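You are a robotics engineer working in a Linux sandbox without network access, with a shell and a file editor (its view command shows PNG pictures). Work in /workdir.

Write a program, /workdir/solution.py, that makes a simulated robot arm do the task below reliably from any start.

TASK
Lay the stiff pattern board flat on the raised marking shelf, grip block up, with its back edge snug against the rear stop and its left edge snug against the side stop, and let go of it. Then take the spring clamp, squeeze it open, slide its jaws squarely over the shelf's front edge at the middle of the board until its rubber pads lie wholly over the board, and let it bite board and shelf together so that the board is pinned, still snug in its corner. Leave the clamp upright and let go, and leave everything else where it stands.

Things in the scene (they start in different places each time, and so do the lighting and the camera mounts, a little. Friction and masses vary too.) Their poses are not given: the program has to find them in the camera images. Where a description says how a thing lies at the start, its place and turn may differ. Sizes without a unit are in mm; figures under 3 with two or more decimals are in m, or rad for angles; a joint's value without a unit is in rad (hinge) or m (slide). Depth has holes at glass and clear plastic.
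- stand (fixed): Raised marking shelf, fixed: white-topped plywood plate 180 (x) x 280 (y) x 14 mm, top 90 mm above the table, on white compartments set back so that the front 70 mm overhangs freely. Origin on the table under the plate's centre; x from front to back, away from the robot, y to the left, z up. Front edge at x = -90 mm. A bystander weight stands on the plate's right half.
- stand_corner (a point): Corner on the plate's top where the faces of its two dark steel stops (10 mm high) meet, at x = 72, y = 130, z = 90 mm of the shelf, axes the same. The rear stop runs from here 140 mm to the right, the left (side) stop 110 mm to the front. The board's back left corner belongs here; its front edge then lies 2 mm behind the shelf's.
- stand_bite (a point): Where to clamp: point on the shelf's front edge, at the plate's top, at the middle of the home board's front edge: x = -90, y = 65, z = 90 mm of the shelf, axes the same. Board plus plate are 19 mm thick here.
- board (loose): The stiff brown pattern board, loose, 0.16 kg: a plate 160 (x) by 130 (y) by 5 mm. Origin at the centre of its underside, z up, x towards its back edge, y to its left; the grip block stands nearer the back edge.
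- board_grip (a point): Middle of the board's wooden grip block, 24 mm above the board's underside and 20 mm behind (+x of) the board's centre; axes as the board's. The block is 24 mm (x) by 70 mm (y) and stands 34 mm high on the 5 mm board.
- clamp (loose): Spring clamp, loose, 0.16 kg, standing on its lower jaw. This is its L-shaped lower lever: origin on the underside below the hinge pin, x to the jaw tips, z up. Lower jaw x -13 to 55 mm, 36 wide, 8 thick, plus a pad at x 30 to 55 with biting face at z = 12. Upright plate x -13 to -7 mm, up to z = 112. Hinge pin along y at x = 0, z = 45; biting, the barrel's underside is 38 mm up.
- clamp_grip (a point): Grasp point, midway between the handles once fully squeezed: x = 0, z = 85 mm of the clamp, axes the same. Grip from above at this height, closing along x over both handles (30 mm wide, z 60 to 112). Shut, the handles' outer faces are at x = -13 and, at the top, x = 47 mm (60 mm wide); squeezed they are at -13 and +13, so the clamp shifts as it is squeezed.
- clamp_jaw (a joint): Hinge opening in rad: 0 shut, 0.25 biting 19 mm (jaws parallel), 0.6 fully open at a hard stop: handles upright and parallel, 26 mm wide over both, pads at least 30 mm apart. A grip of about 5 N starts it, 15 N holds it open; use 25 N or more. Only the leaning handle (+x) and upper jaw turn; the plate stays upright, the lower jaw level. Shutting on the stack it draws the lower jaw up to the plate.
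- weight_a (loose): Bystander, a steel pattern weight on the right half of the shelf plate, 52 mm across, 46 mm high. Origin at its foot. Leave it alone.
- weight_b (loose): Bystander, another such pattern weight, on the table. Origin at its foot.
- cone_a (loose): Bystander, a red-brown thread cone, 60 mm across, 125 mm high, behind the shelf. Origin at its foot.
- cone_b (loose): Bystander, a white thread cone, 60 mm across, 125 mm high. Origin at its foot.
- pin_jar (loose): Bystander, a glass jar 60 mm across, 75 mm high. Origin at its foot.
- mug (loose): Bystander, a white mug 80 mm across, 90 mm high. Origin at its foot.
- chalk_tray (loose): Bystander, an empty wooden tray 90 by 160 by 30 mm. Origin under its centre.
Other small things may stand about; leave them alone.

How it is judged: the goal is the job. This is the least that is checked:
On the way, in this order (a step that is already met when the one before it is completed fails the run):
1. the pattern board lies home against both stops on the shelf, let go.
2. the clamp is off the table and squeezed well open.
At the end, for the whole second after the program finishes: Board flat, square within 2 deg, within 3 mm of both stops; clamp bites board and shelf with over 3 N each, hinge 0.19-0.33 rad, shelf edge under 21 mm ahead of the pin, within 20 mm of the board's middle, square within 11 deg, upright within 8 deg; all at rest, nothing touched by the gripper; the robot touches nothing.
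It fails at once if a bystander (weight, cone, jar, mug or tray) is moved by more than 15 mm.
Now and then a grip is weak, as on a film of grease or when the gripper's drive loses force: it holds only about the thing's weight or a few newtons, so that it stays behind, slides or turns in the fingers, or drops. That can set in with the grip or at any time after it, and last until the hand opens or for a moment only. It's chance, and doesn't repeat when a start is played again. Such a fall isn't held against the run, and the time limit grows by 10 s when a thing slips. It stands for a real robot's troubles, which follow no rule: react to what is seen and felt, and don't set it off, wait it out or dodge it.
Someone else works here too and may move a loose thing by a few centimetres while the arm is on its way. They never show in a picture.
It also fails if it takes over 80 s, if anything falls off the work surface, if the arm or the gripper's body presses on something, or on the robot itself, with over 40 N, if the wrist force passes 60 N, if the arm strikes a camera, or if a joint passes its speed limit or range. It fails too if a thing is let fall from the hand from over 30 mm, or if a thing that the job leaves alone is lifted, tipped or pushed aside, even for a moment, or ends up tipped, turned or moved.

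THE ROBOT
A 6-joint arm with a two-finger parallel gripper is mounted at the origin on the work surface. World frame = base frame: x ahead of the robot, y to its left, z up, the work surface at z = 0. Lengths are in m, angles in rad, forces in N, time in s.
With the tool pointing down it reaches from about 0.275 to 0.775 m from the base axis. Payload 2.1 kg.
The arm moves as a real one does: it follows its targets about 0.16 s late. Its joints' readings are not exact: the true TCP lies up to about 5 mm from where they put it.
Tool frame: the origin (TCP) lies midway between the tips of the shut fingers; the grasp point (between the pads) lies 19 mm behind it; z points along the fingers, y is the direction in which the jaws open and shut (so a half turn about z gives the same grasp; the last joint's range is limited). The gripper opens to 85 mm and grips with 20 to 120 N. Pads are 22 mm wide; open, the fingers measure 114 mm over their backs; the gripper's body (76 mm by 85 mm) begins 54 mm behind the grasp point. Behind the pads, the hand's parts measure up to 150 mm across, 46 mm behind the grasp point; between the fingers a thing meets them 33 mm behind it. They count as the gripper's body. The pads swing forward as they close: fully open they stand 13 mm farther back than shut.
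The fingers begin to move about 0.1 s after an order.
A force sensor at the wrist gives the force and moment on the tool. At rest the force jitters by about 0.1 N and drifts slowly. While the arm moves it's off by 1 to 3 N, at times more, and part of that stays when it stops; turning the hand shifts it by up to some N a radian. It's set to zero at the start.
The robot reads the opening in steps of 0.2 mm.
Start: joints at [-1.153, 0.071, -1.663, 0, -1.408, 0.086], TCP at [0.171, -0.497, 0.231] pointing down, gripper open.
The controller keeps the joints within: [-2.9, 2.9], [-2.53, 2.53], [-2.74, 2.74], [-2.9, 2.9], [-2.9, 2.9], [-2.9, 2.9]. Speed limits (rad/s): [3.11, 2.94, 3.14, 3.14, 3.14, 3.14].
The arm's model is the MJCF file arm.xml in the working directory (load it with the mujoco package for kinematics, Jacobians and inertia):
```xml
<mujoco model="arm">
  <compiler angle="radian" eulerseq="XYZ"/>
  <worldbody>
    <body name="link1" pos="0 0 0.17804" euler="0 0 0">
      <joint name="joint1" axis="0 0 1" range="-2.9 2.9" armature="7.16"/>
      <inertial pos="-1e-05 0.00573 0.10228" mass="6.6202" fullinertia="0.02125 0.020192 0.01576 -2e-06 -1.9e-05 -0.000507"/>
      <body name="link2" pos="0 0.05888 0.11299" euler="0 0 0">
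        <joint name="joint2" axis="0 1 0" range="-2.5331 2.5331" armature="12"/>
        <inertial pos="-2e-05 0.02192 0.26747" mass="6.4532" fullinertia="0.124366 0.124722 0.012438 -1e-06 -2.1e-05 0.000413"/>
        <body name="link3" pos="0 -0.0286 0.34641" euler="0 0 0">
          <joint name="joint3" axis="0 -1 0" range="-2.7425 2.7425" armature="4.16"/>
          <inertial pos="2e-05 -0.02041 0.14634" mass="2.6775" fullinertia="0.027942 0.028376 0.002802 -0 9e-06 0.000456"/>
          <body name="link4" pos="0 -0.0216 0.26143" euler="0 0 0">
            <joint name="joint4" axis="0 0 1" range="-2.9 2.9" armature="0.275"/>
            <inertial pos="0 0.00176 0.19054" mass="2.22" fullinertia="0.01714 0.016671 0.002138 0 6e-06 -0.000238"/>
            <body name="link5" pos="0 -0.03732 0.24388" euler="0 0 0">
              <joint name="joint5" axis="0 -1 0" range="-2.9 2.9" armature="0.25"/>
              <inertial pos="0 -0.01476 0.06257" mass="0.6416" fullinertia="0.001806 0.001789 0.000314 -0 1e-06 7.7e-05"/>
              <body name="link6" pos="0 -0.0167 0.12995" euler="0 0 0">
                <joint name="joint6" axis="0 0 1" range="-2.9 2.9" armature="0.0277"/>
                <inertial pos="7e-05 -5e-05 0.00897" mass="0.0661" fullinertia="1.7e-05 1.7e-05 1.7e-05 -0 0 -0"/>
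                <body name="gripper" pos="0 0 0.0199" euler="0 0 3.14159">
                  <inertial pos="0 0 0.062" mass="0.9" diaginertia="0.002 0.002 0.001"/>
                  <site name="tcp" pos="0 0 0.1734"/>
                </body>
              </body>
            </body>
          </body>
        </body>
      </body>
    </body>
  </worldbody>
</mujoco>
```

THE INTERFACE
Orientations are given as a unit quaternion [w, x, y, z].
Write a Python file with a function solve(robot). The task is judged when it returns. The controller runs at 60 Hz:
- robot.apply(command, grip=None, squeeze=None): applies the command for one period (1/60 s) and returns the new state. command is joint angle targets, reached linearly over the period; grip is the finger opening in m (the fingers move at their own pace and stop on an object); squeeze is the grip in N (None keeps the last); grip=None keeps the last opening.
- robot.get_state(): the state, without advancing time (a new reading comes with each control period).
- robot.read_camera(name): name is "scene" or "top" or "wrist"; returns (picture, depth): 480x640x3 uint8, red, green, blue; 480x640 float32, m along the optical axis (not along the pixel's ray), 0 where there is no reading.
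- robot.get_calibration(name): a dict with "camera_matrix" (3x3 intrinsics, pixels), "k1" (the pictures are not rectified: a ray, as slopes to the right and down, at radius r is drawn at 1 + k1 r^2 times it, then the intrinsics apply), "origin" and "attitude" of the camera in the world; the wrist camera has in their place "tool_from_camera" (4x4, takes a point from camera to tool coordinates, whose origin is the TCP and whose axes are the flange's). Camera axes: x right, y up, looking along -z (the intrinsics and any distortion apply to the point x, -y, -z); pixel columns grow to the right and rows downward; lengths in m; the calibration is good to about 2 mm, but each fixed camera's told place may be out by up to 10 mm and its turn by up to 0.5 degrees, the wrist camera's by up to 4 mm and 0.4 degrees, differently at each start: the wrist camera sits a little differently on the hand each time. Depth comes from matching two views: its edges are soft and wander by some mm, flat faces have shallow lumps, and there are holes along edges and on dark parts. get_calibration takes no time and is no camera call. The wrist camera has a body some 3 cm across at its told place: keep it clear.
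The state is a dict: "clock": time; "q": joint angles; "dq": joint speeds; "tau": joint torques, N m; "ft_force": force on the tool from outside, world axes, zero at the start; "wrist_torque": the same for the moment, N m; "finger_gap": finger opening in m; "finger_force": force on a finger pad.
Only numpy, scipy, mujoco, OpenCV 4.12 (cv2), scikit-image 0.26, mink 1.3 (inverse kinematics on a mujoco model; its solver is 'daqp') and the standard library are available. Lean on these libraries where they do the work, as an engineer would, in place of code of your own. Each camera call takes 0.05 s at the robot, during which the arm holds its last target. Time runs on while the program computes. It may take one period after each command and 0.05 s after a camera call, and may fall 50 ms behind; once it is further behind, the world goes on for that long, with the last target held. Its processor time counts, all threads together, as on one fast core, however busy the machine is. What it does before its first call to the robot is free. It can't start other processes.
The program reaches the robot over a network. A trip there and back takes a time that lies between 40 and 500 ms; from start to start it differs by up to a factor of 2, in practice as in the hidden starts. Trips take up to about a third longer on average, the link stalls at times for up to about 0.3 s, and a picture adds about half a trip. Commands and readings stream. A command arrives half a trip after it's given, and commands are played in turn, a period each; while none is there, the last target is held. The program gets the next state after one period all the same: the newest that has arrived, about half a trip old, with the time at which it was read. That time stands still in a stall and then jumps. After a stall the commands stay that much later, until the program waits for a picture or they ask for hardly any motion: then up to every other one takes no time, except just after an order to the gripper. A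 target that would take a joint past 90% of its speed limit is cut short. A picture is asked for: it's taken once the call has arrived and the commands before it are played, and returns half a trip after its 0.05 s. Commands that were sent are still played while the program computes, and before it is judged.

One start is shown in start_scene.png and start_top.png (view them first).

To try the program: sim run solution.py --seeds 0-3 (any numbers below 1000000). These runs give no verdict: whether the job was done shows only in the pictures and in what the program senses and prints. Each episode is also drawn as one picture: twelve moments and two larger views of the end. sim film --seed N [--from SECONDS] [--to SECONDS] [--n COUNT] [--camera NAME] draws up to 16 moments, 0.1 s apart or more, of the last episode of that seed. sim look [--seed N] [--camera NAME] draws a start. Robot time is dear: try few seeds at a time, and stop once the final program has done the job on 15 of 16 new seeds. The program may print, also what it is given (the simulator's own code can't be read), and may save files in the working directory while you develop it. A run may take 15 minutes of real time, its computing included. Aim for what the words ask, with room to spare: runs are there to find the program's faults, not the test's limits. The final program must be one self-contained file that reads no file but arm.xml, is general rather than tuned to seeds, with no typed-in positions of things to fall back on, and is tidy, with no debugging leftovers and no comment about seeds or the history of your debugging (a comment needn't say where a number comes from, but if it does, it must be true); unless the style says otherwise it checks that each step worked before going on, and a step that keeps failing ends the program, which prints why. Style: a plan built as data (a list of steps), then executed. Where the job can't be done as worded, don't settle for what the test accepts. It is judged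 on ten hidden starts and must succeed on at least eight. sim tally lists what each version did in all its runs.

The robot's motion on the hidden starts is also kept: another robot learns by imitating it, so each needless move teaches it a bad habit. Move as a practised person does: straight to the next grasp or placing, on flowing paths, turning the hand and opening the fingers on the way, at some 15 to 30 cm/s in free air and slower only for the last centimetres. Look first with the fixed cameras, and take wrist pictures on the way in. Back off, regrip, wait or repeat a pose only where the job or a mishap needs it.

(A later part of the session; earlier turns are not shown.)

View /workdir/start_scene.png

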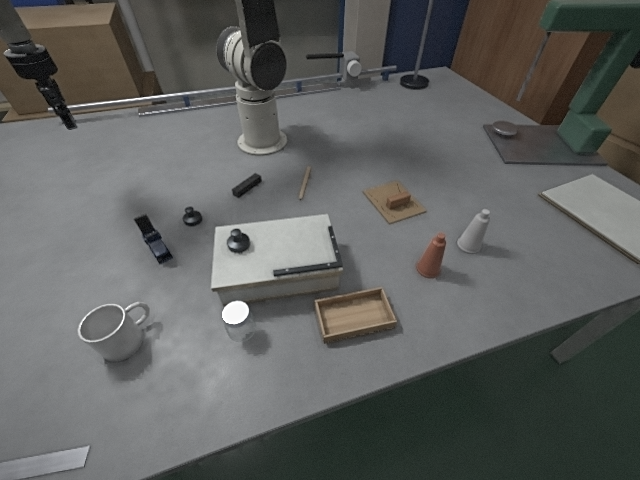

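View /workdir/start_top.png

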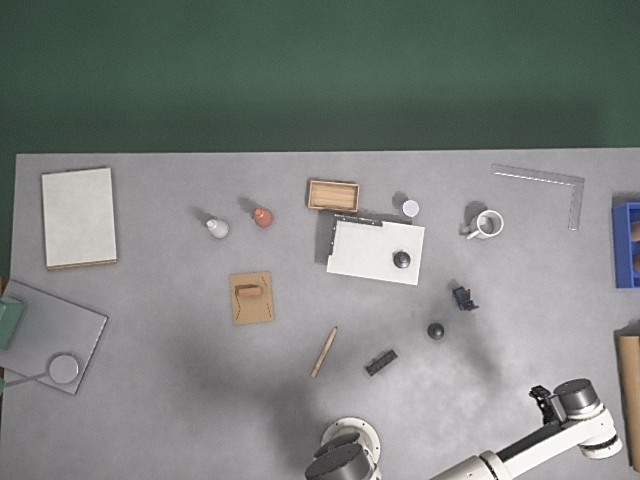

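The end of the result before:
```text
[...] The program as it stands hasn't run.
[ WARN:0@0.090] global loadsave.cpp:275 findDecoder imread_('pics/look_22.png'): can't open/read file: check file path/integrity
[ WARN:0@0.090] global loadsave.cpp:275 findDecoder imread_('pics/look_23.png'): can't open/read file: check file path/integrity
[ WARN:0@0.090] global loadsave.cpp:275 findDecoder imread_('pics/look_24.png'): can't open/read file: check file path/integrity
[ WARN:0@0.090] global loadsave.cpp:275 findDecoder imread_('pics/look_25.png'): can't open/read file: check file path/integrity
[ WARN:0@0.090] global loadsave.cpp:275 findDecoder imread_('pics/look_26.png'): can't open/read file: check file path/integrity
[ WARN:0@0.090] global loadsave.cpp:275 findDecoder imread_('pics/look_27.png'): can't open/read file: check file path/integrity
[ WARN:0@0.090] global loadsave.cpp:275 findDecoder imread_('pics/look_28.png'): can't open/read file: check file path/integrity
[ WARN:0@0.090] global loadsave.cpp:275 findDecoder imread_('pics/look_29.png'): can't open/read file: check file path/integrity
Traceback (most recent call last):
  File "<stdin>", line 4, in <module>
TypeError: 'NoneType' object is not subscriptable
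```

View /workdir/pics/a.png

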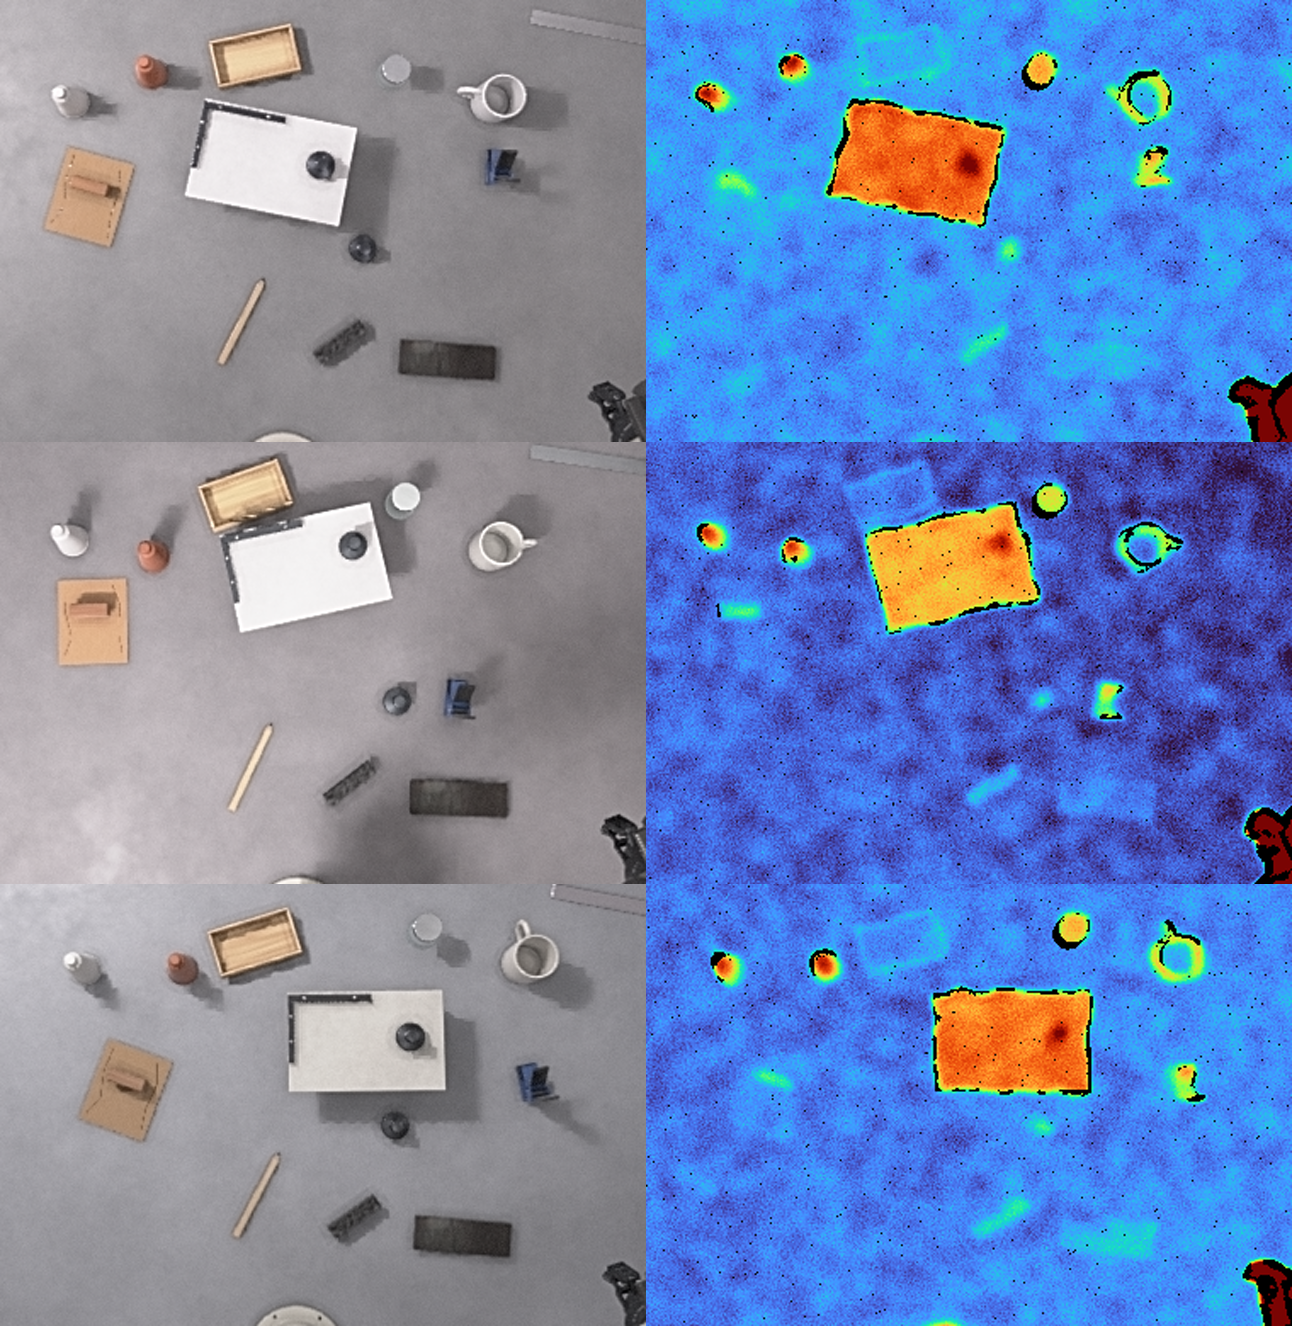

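```bash
cd /workdir; sim look --seed 22 --camera top; python - <<'E'
import cv2,numpy as np
ims=[cv2.imread(f'pics/look_{s}.png') for s in range(10,22)]
ims=[i[150:420,150:550] for i in ims]
cv2.imwrite('pics/a.png',np.vstack([np.hstack(ims[i:i+4]) for i in range(0,12,4)]))
E
```

View /workdir/pics/a.png

```text
picture: /workdir/pics/look_22.png
```

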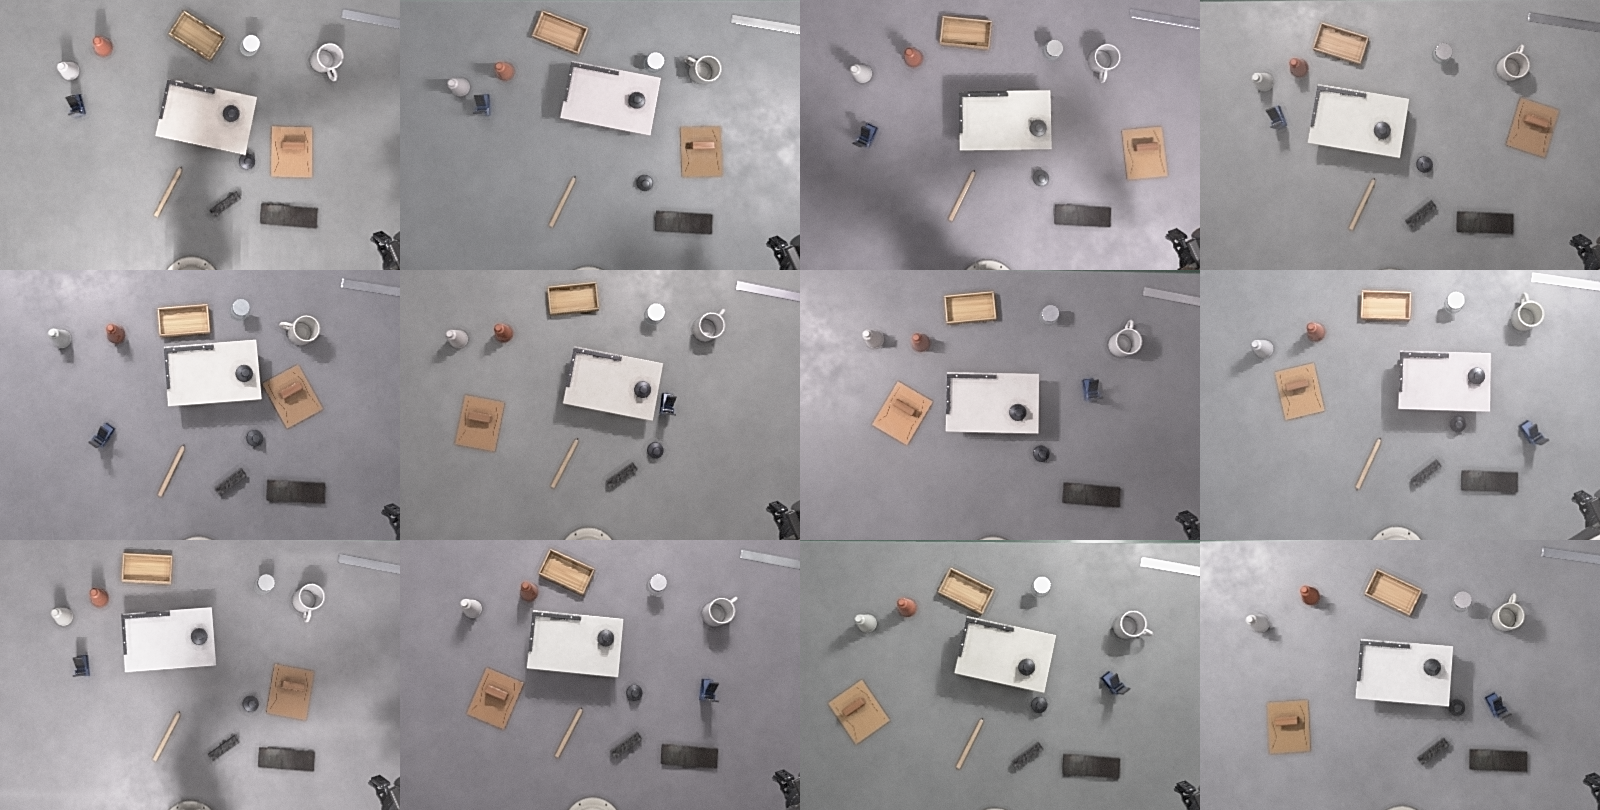

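```bash
cd /workdir; cat > core.py <<'E'
import cv2, mink, mujoco, numpy as np
from scipy import ndimage
from scipy.optimize import least_squares
from scipy.spatial.transform import Rotation
cv2.setNumThreads(1)
DT = 1/60
def pose(x=0., y=0., z=0., yaw=0.):
    T=np.eye(4); c,s=np.cos(yaw),np.sin(yaw); T[:2,:2]=[[c,-s],[s,c]]; T[:3,3]=x,y,z; return T
def yaw_of(T): return np.arctan2(T[1,0],T[0,0])
def moved(T,p): return np.asarray(p)@T[:3,:3].T+T[:3,3]
inv=np.linalg.inv
class Lens:
    def __init__(s,cal):
        s.K,s.k1=cal['camera_matrix'],cal['k1']
        v,u=np.mgrid[:480,:640].astype(np.float32)
        xd,yd=(u-s.K[0,2])/s.K[0,0],(v-s.K[1,2])/s.K[1,1]
        x,y=xd,yd
        for _ in range(6):
            f=1+s.k1*(x*x+y*y); x,y=xd/f,yd/f
        s.rays=np.dstack([x,-y,-np.ones_like(x)]).astype(np.float32)
    def project(s,p):
        x,y=p[...,0]/-p[...,2],p[...,1]/p[...,2]
        f=1+s.k1*np.minimum(x*x+y*y,2)
        return np.stack([s.K[0,0]*x*f+s.K[0,2],s.K[1,1]*y*f+s.K[1,2]],-1)
class View:
    def __init__(s,rgb,depth,lens,T):
        s.rgb,s.depth,s.lens=rgb,depth,lens; s.valid=depth>0; s.place(T)
        f=cv2.GaussianBlur(rgb,(0,0),0.8).astype(np.float32)+4
        grey=np.median((f/f.sum(2,keepdims=True))[::8,::8].reshape(-1,3),0)
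        f=f/(3*grey); s.light=f.mean(2)
        s.warm=(f[...,0]-f[...,2])/(3*s.light)
    def place(s,T):
        s.T=T; s.xyz=cv2.transform(s.lens.rays*s.depth[...,None],T[:3].astype(np.float32))
    def level(s):
        p=s.xyz[::6,::6][s.valid[::6,::6]].astype(float)
        p=p[(np.abs(p[:,2])<.03)&(np.hypot(p[:,0],p[:,1])<.85)]
        A=np.c_[p[:,:2],np.ones(len(p))]
        k=np.ones(len(p),bool)
        for _ in range(4):
            c=np.linalg.lstsq(A[k],p[k,2],rcond=None)[0]; r=p[:,2]-A@c; k=np.abs(r)<2.2*r[k].std()
        T=s.T.copy(); T[:3,:3]=Rotation.from_rotvec([-c[1],c[0],0]).as_matrix()@T[:3,:3]
        T[2,3]-=c@[T[0,3],T[1,3],1]; s.place(T); return c
    def pixels(s,p): return s.lens.project(moved(inv(s.T),p))
    def sample(s,img,p,fill=0):
        uv=s.pixels(p).astype(np.float32)
        return cv2.remap(img.astype(np.float32),uv[...,0],uv[...,1],cv2.INTER_LINEAR,borderValue=fill)
def fixed_pose(cal):
    T=np.eye(4); T[:3,:3]=Rotation.from_quat(cal['attitude'],scalar_first=True).as_matrix(); T[:3,3]=cal['origin']; return T
def rect_of(xy):
    (x,y),(a,b),deg=cv2.minAreaRect(xy.astype(np.float32)); yaw=np.radians(deg)
    if a>b: a,b,yaw=b,a,yaw+np.pi/2
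    return x,y,a,b,(yaw+np.pi/2)%np.pi-np.pi/2
def blobs(mask,n=5):
    k,lab,st,_=cv2.connectedComponentsWithStats(mask.astype(np.uint8))
    return [lab==i for i in range(1,k) if st[i,4]>=n]
def coarse(v):
    x,y,z=v.xyz.transpose(2,0,1); reach=v.valid&(np.hypot(x,y)<.85)&(np.hypot(x,y)>.2)&(x>0)
    out={}
    m=cv2.morphologyEx((reach&(z>.06)&(z<.15)).astype(np.uint8),cv2.MORPH_CLOSE,np.ones((3,3)))
    m=cv2.morphologyEx(m,cv2.MORPH_OPEN,cv2.getStructuringElement(cv2.MORPH_ELLIPSE,(21,21)))
    r=[rect_of(v.xyz[b&v.valid][:,:2]) for b in blobs(m)]
    r=min(r,key=lambda r:abs(r[2]-.18)+abs(r[3]-.28)); out['shelf']=pose(r[0],r[1],0,r[4]); print(np.round(r,3))
    m=cv2.morphologyEx(((v.warm>.08)&(x>0)&(np.hypot(x,y)<.85)).astype(np.uint8),cv2.MORPH_CLOSE,np.ones((3,3)))
    r=[rect_of(v.xyz[b&v.valid][:,:2]) for b in blobs(m,300)]
    r=min(r,key=lambda r:abs(r[2]-.13)+abs(r[3]-.16)); out['board']=pose(r[0],r[1],0,r[4]%np.pi-np.pi/2); print(np.round(r,3))
    b=max(blobs(reach&(v.warm<-.1)),key=lambda b:-v.warm[b].sum()); p=v.xyz[b].mean(0); print(b.sum(),p)
    out['clamp']=pose(p[0]-.01,p[1],0,0)
    return out
DOWN=np.array([[0,1,0,0],[1,0,0,0],[0,0,-1,0],[0,0,0,1.]])
class Arm:
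    def __init__(s,robot):
        s.model=mujoco.MjModel.from_xml_path('arm.xml'); s.ik=mink.Configuration(s.model); s.fkc=mink.Configuration(s.model)
        s.task=mink.FrameTask('tcp','site',1.,.3); s.robot=robot
        s.state=robot.get_state(); s.q=s.state['q'].copy(); s.ik.update(s.q); s.T=s.fk(s.q)
    def fk(s,q):
        s.fkc.update(q); return s.fkc.get_transform_frame_to_world('tcp','site').as_matrix()
    def step(s,T,grip=None,squeeze=None):
        s.task.set_target(mink.SE3.from_matrix(T))
        for _ in range(2): s.ik.integrate_inplace(mink.solve_ik(s.ik,[s.task],1.,'daqp',1e-8),1.)
        s.T=T; s.q=s.ik.q; s.state=s.robot.apply(s.q,grip,squeeze)
    def hold(s,t,**k):
        for _ in range(int(t/DT)): s.step(s.T,**k)
    def move(s,T,v=.25,**k):
        A=s.T; rv=Rotation.from_matrix(T[:3,:3]@A[:3,:3].T).as_rotvec()
        n=int(max(np.linalg.norm(T[:3,3]-A[:3,3])/v,np.linalg.norm(rv)/1.2,.05)/DT)
        w=np.hanning(26); u=np.cumsum(np.convolve(np.ones(n),w)); u/=u[-1]
        for a in u:
            P=np.eye(4); P[:3,3]=A[:3,3]+a*(T[:3,3]-A[:3,3]); P[:3,:3]=Rotation.from_rotvec(a*rv).as_matrix()@A[:3,:3]; s.step(P,**k)
E
cat > t1.py <<'E'
from core import *
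import pickle,glob,time
for f in sorted(glob.glob('data/g*')):
    d=pickle.load(open(f,'rb')); L=Lens(d['top_cal']); t=time.time()
    v=View(*d['top'],L,fixed_pose(d['top_cal'])); print(f,v.level()); coarse(v); print(time.time()-t)
class R:
    def get_state(s): return d['state']
    def apply(s,*a): return d['state']
a=Arm(R()); print(a.T.round(3))
for p in [(.4,-.3,.1,0),(.4,-.3,.1,.6),(.5,0,.1,0),(.4,.35,.1,0),(.4,.35,.1,-.6)]:
    t=time.time();a.move(pose(*p)@DOWN);print(p,a.q.round(2),time.time()-t)
E
python t1.py
```

```text
data/g0_916.pkl [0.00466406 0.00232454 0.00653173]
[ 0.589  0.028  0.181  0.284 -0.195]
[0.523 0.37  0.134 0.16  1.318]
104 [ 0.584066   -0.39075586  0.03553029]
0.0301971435546875
data/g1_913.pkl [-0.00189168  0.00627132 -0.00335456]
[ 0.652 -0.023  0.183  0.284  0.2  ]
[ 0.564  0.383  0.134  0.161 -1.557]
131 [ 0.4078113  -0.2927624   0.03501271]
0.02907538414001465
data/g2_915.pkl [-0.00170279 -0.00573663  0.00535694]
[ 0.586 -0.115  0.181  0.277  0.017]
[0.487 0.334 0.129 0.159 1.248]
180 [ 0.5197411  -0.41910917  0.03327399]
0.028889894485473633
data/g3_911.pkl [-0.00173804  0.00151877 -0.00318714]
[ 0.527 -0.147  0.182  0.285 -0.232]
[0.595 0.3   0.133 0.163 1.469]
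112 [ 0.44922203 -0.37076637  0.03696396]
0.027663230895996094
data/g4_1664.pkl [-0.00012081  0.00286037 -0.00580154]
[ 0.541 -0.044  0.182  0.284 -0.201]
[0.489 0.432 0.132 0.159 1.303]
53 [ 0.60045654 -0.27599338  0.0533112 ]
0.028205394744873047
data/g5_1667.pkl [ 0.00031621  0.00080336 -0.01041475]
[ 0.567  0.119  0.183  0.287 -0.107]
[ 0.323 -0.277  0.135  0.163  1.138]
127 [0.41847658 0.45566735 0.03158878]
0.028987884521484375
[[ 0.325 -0.946 -0.     0.171]
 [-0.946 -0.325  0.    -0.496]
 [-0.    -0.    -1.     0.231]
 [ 0.     0.     0.     1.   ]]
(0.4, -0.3, 0.1, 0) [-0.55  0.11 -1.89 -0.   -1.14 -2.12] 0.048680782318115234
(0.4, -0.3, 0.1, 0.6) [-0.55  0.11 -1.89 -0.   -1.14 -2.72] 0.01593613624572754
(0.5, 0, 0.1, 0) [ 0.09  0.11 -1.89  0.   -1.14 -1.48] 0.02865290641784668
(0.4, 0.35, 0.1, 0) [ 0.8   0.2  -1.79  0.   -1.15 -0.77] 0.03194880485534668
(0.4, 0.35, 0.1, -0.6) [ 0.8   0.2  -1.79  0.   -1.15 -0.17] 0.015811681747436523
```

```bash
cd /workdir; cat core.py > ex1.py; cat >> ex1.py <<'E'
import pickle,os
class Rec:
    def __init__(s,r): s.r=r; s.log=[]; s.pics=[]
    def get_state(s): return s.r.get_state()
    def get_calibration(s,n): return s.r.get_calibration(n)
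    def apply(s,q,g=None,sq=None):
        st=s.r.apply(q,g,sq); s.log.append((np.array(q),g,sq,st)); return st
    def read_camera(s,n):
        a=s.r.get_state(); im=s.r.read_camera(n); s.pics.append((n,im,s.r.get_calibration(n),a,s.r.get_state(),len(s.log))); return im
def solve(robot):
    robot=Rec(robot)
    cal=robot.get_calibration('top'); v=View(*robot.read_camera('top'),Lens(cal),fixed_pose(cal)); v.level(); o=coarse(v)
    a=Arm(robot)
    def look(): a.hold(.3); robot.read_camera('wrist')
    a.move(o['board']@pose(.02,0,.2)@DOWN,.35); a.move(o['board']@pose(.02,0,.12)@DOWN); look()
    a.move(o['board']@pose(.02,0,.2)@DOWN)
    a.move(o['shelf']@pose(.012,.065,.17)@DOWN); look()
    a.move(o['clamp']@pose(.017,0,.2)@DOWN,.35); look()
    a.move(o['clamp']@pose(.017,0,.15)@DOWN); look()
    a.hold(1.2,grip=0.0); look()
    a.hold(1.2,grip=0.05); look()
    pickle.dump((robot.log,robot.pics,o),open(f'data/e{os.getpid()}.pkl','wb'))
E
sim run ex1.py --seeds 0-1; python - <<'E'
import pickle,glob,cv2,numpy as np
rows=[]
for f in sorted(glob.glob('data/e*')):
    log,pics,o=pickle.load(open(f,'rb'))
    ims=[p[1][0][...,::-1] for p in pics[1:]]
    rows+= [np.hstack(ims[:3]),np.hstack(ims[3:6])]
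    for p in pics: print(p[3]['clock'],p[4]['clock'],p[4]['finger_gap'])
cv2.imwrite('pics/a.png',np.vstack(rows))
E
```

View /workdir/pics/a.png

```text
seed 0: ran (15.48 s, 0.07 s of it while the program computed)
  peaks (forces smoothed over 0.04 s; joint_speed as a share of its limit): {'wrist_N': 1.3, 'joint_speed': 0.31}
  printed:
    [ 0.527 -0.147  0.182  0.285 -0.232]
    [0.595 0.3   0.133 0.163 1.469]
    112 [ 0.44922203 -0.37076637  0.03696396]
seed 1: ran (15.54 s, 0.07 s of it while the program computed)
  peaks (forces smoothed over 0.04 s; joint_speed as a share of its limit): {'wrist_N': 1.31, 'joint_speed': 0.34}
  printed:
    [ 0.652 -0.023  0.183  0.284  0.2  ]
    [ 0.564  0.383  0.134  0.161 -1.557]
    131 [ 0.4078113  -0.2927624   0.03501271]
seed 0 drawn, picture: /workdir/pics/film_8_0.png
seed 1 drawn, picture: /workdir/pics/film_8_1.png
2 run
0.0 0.1667 0.08543200000000001
4.275 4.5083 0.08543200000000001
7.4917 7.75 0.08543200000000001
9.3083 9.5583 0.08543200000000001
10.4667 10.6917 0.08543200000000001
12.1917 12.3833 0.0
13.9 14.125 0.049956
0.0 0.1417 0.08543200000000001
4.425 4.6083 0.08543200000000001
7.4167 7.6167 0.08543200000000001
9.5167 9.7083 0.08543200000000001
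10.6167 10.8 0.08543200000000001
12.3167 12.5083 0.0
14.0 14.1917 0.049956
```

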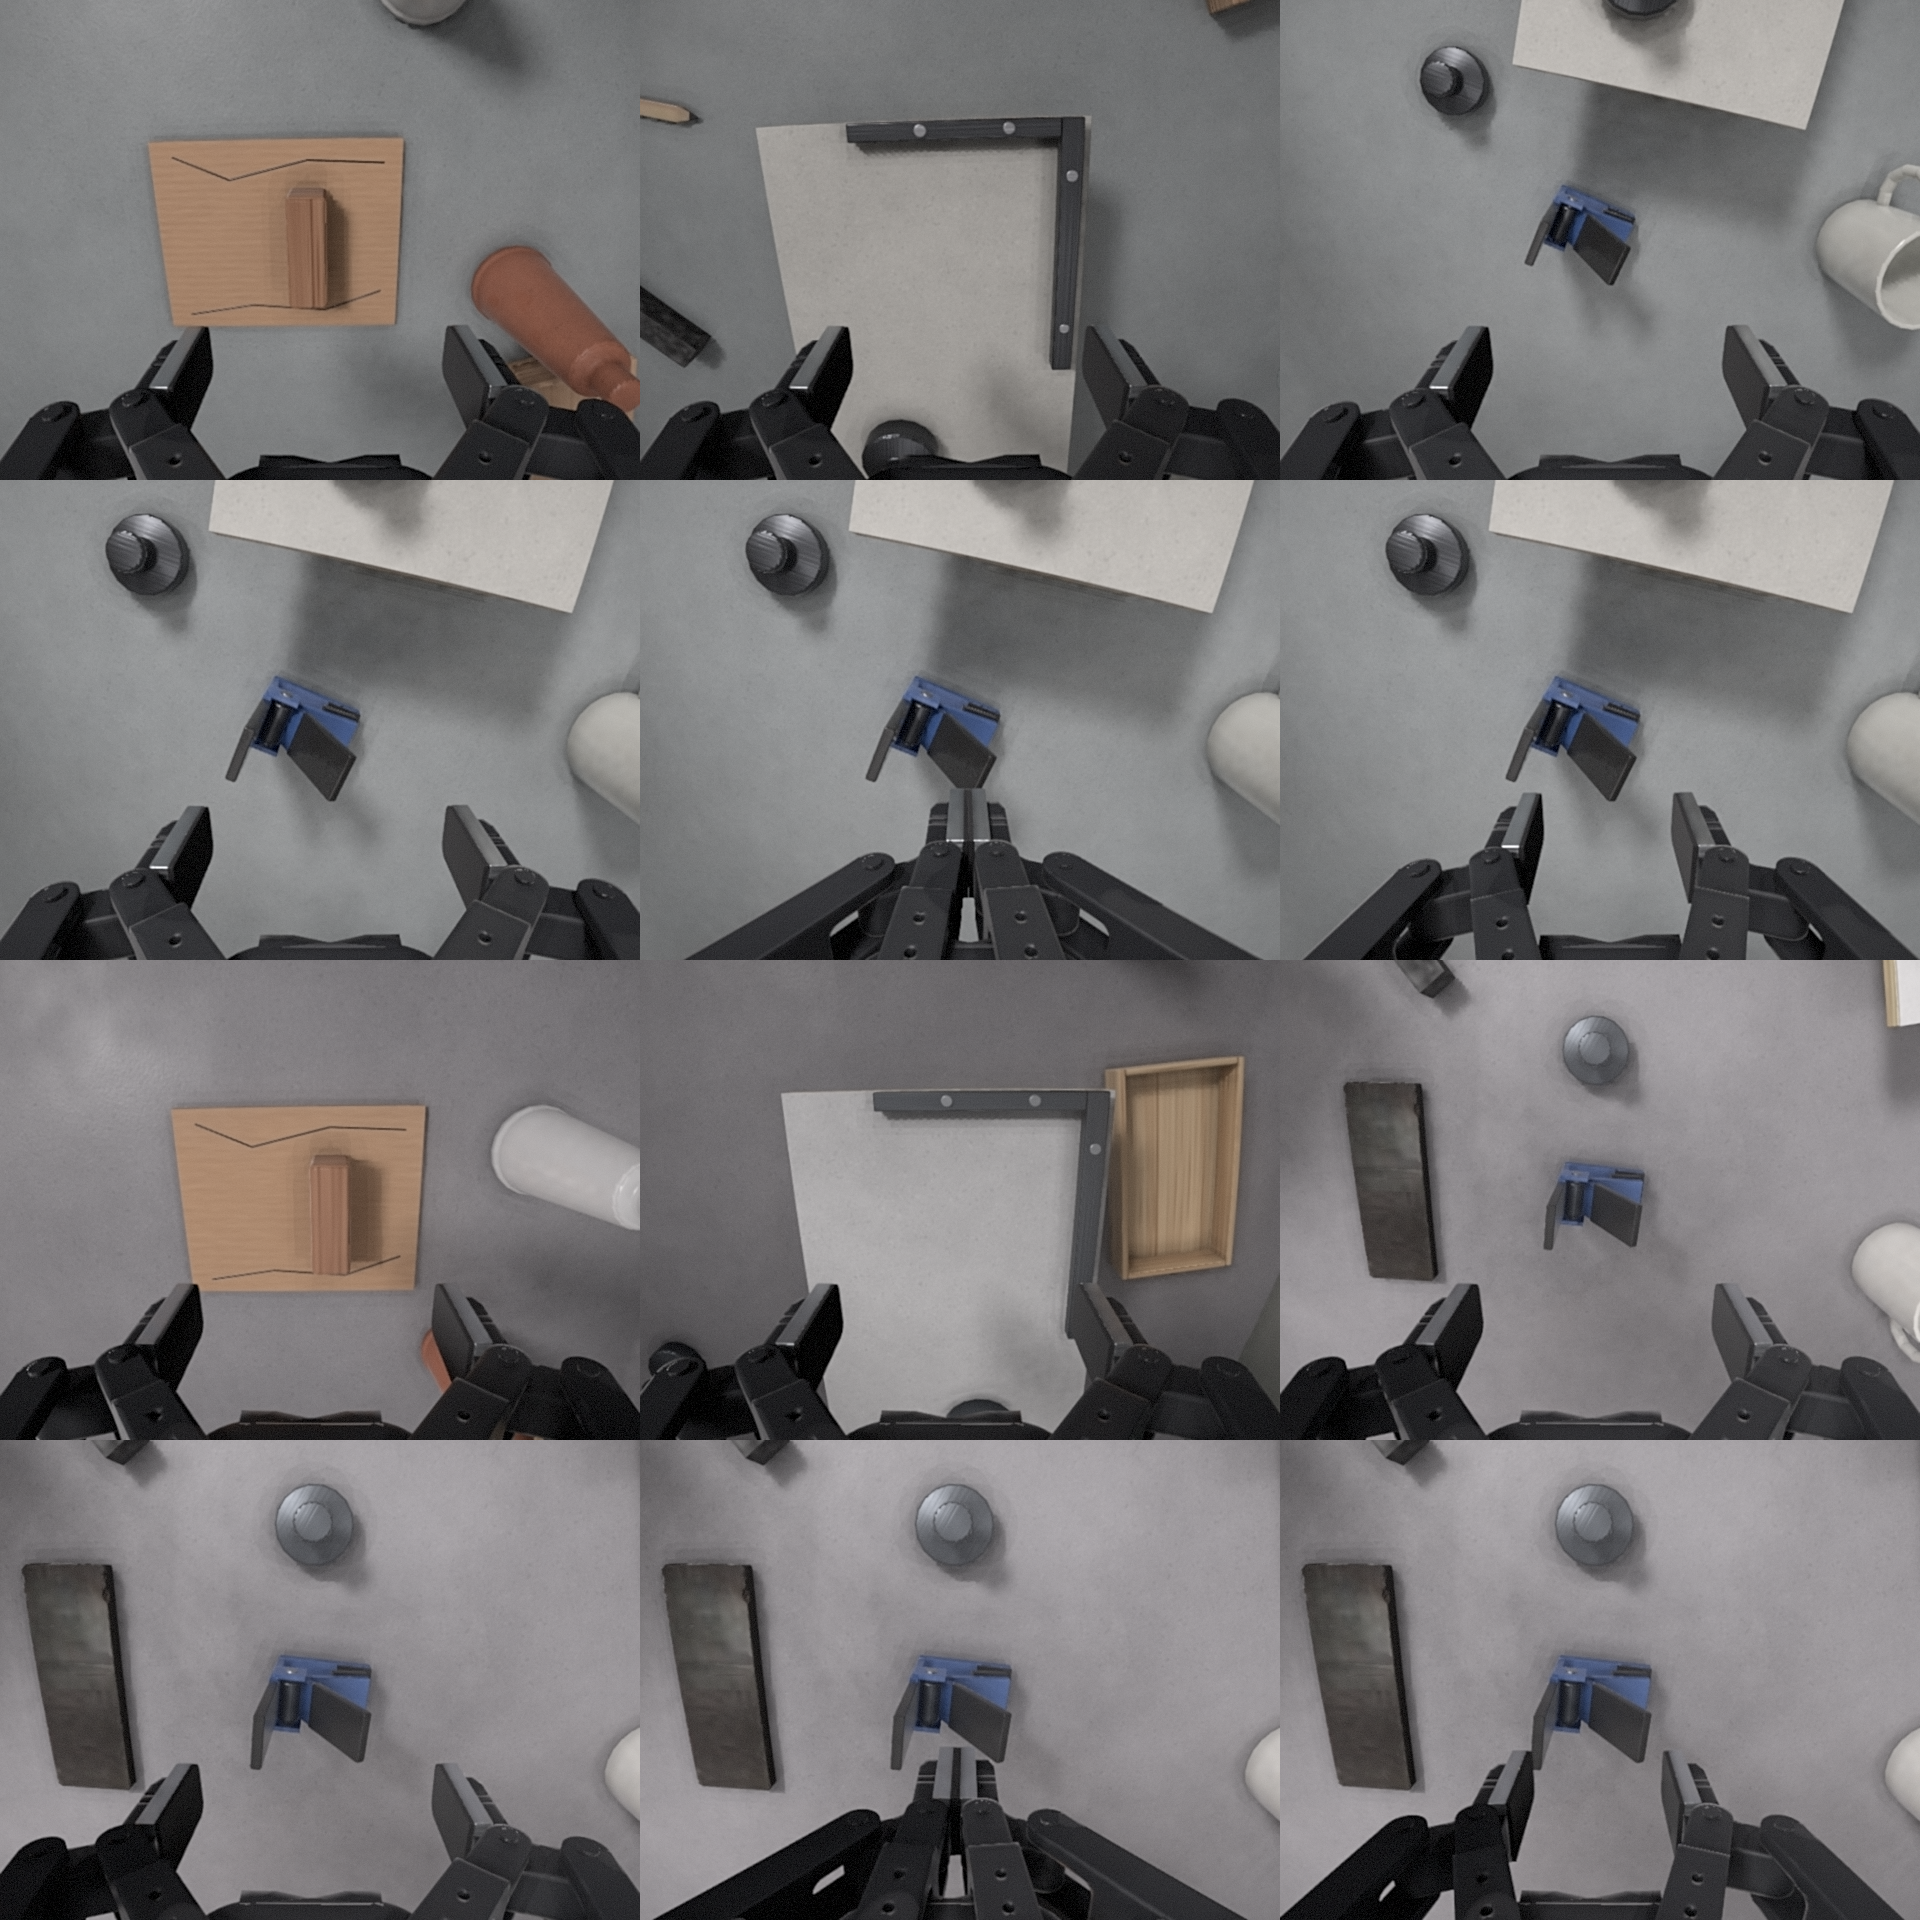

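```bash
cd /workdir; cat > t2.py <<'E'
from core import *
import pickle,glob
class R:
    def get_state(s): return log[0][3]
rows=[];rows2=[]
for f in sorted(glob.glob('data/e*')):
    log,pics,o=pickle.load(open(f,'rb')); a=Arm(R()); r=[]
    for i in (1,2,4):
        n,im,cal,s0,s1,k=pics[i]
        T=a.fk(s1['q']); print('cmd-err',(T[:3,3]-a.fk(log[k-1][0])[:3,3]).round(5),(a.fk(s0['q'])[:3,3]-T[:3,3]).round(5))
        v=View(*im,Lens(cal),T@cal['tool_from_camera'])
        z=v.xyz[...,2]; z0=.09 if i==2 else 0
        h=cv2.applyColorMap(np.clip((z-z0+.01)/(.03 if i<4 else .13)*255,0,255).astype(np.uint8),cv2.COLORMAP_TURBO);h[~v.valid]=0; r.append(h)
        if i!=2: print(v.level())
        if i==4: rows2.append(np.hstack([cv2.resize(x[170:350,210:410],None,fx=4,fy=4,interpolation=cv2.INTER_CUBIC) for x in (np.clip(im[0][...,::-1]*1.6,0,255).astype(np.uint8),h)]))
    rows.append(np.hstack(r))
    t=np.array([l[3]['clock'] for l in log]); P=np.array([a.fk(l[3]['q'])[:3,3] for l in log]); C=np.array([a.fk(l[0])[:3,3] for l in log])
    print([(d,round(np.abs(P[d:200+d]-C[:200]).max()*1000,1)) for d in range(10,22)])
    k=pics[4][5]; print([round(l[3]['finger_gap']*1000) for l in log[k:k+150:3]])
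    print(np.diff(t[:40]).round(3))
cv2.imwrite('pics/a.png',np.vstack(rows));cv2.imwrite('pics/b.png',np.vstack(rows2))
E
python t2.py; python -c "import matplotlib; print(matplotlib.__version__)"
```

View /workdir/pics/a.png

View /workdir/pics/b.png

```text
cmd-err [0.00021 0.00016 0.00079] [-1.5e-04 -9.0e-05  3.6e-04]
[-0.00162707 -0.00099413  0.00427857]
cmd-err [0.00019 0.00078 0.00043] [-3.0e-05  1.1e-04  6.0e-05]
cmd-err [ 6.e-05 -4.e-05 -3.e-05] [-1.2e-04  8.0e-05  3.7e-04]
[-0.00292063 -0.0053298   0.0018299 ]
[(10, np.float64(50.2)), (11, np.float64(45.1)), (12, np.float64(40.1)), (13, np.float64(35.0)), (14, np.float64(29.9)), (15, np.float64(24.8)), (16, np.float64(19.7)), (17, np.float64(14.6)), (18, np.float64(9.5)), (19, np.float64(10.1)), (20, np.float64(14.7)), (21, np.float64(19.7))]
[85, 85, 85, 85, 85, 79, 72, 68, 58, 50, 43, 39, 28, 22, 12, 5, 0, 0, 0, 0, 0, 0, 0, 0, 0, 0, 0, 0, 0, 0, 0, 0, 0, 0, 0, 6, 13, 22, 30, 37, 45, 50, 50, 50, 50, 50, 50, 50, 50, 50]
[0.017 0.008 0.    0.    0.075 0.017 0.    0.017 0.017 0.033 0.017 0.017
 0.017 0.017 0.008 0.008 0.017 0.017 0.008 0.017 0.017 0.042 0.017 0.017
 0.017 0.017 0.017 0.008 0.    0.    0.05  0.008 0.017 0.017 0.025 0.017
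 0.017 0.    0.017]
cmd-err [0.00018 0.00019 0.00078] [-3.0e-05 -1.0e-05  3.1e-04]
[ 0.00232168 -0.00105727  0.00275082]
cmd-err [-0.00016  0.00051  0.00019] [-2.9e-04 -4.0e-05  6.0e-05]
cmd-err [ 9.0e-05 -8.0e-05  1.7e-04] [-5.0e-05  2.0e-05  2.9e-04]
[ 0.00114929 -0.00525848  0.00137133]
[(10, np.float64(41.7)), (11, np.float64(36.4)), (12, np.float64(31.1)), (13, np.float64(25.8)), (14, np.float64(20.5)), (15, np.float64(15.2)), (16, np.float64(9.9)), (17, np.float64(12.9)), (18, np.float64(17.7)), (19, np.float64(22.2)), (20, np.float64(27.5)), (21, np.float64(32.8))]
[85, 85, 85, 85, 84, 80, 71, 64, 57, 49, 44, 33, 26, 18, 12, 6, 0, 0, 0, 0, 0, 0, 0, 0, 0, 0, 0, 0, 0, 0, 0, 0, 0, 0, 1, 8, 14, 23, 31, 38, 45, 50, 50, 50, 50, 50, 50, 50, 50, 50]
[0.025 0.017 0.    0.017 0.017 0.025 0.017 0.008 0.017 0.033 0.017 0.
 0.008 0.017 0.042 0.008 0.017 0.025 0.017 0.008 0.008 0.017 0.033 0.017
 0.017 0.017 0.008 0.017 0.025 0.017 0.017 0.017 0.017 0.017 0.017 0.008
 0.017 0.017 0.017]
Traceback (most recent call last):
  File "<string>", line 1, in <module>
    import matplotlib; print(matplotlib.__version__)
    ^^^^^^^^^^^^^^^^^
ModuleNotFoundError: No module named 'matplotlib'
```

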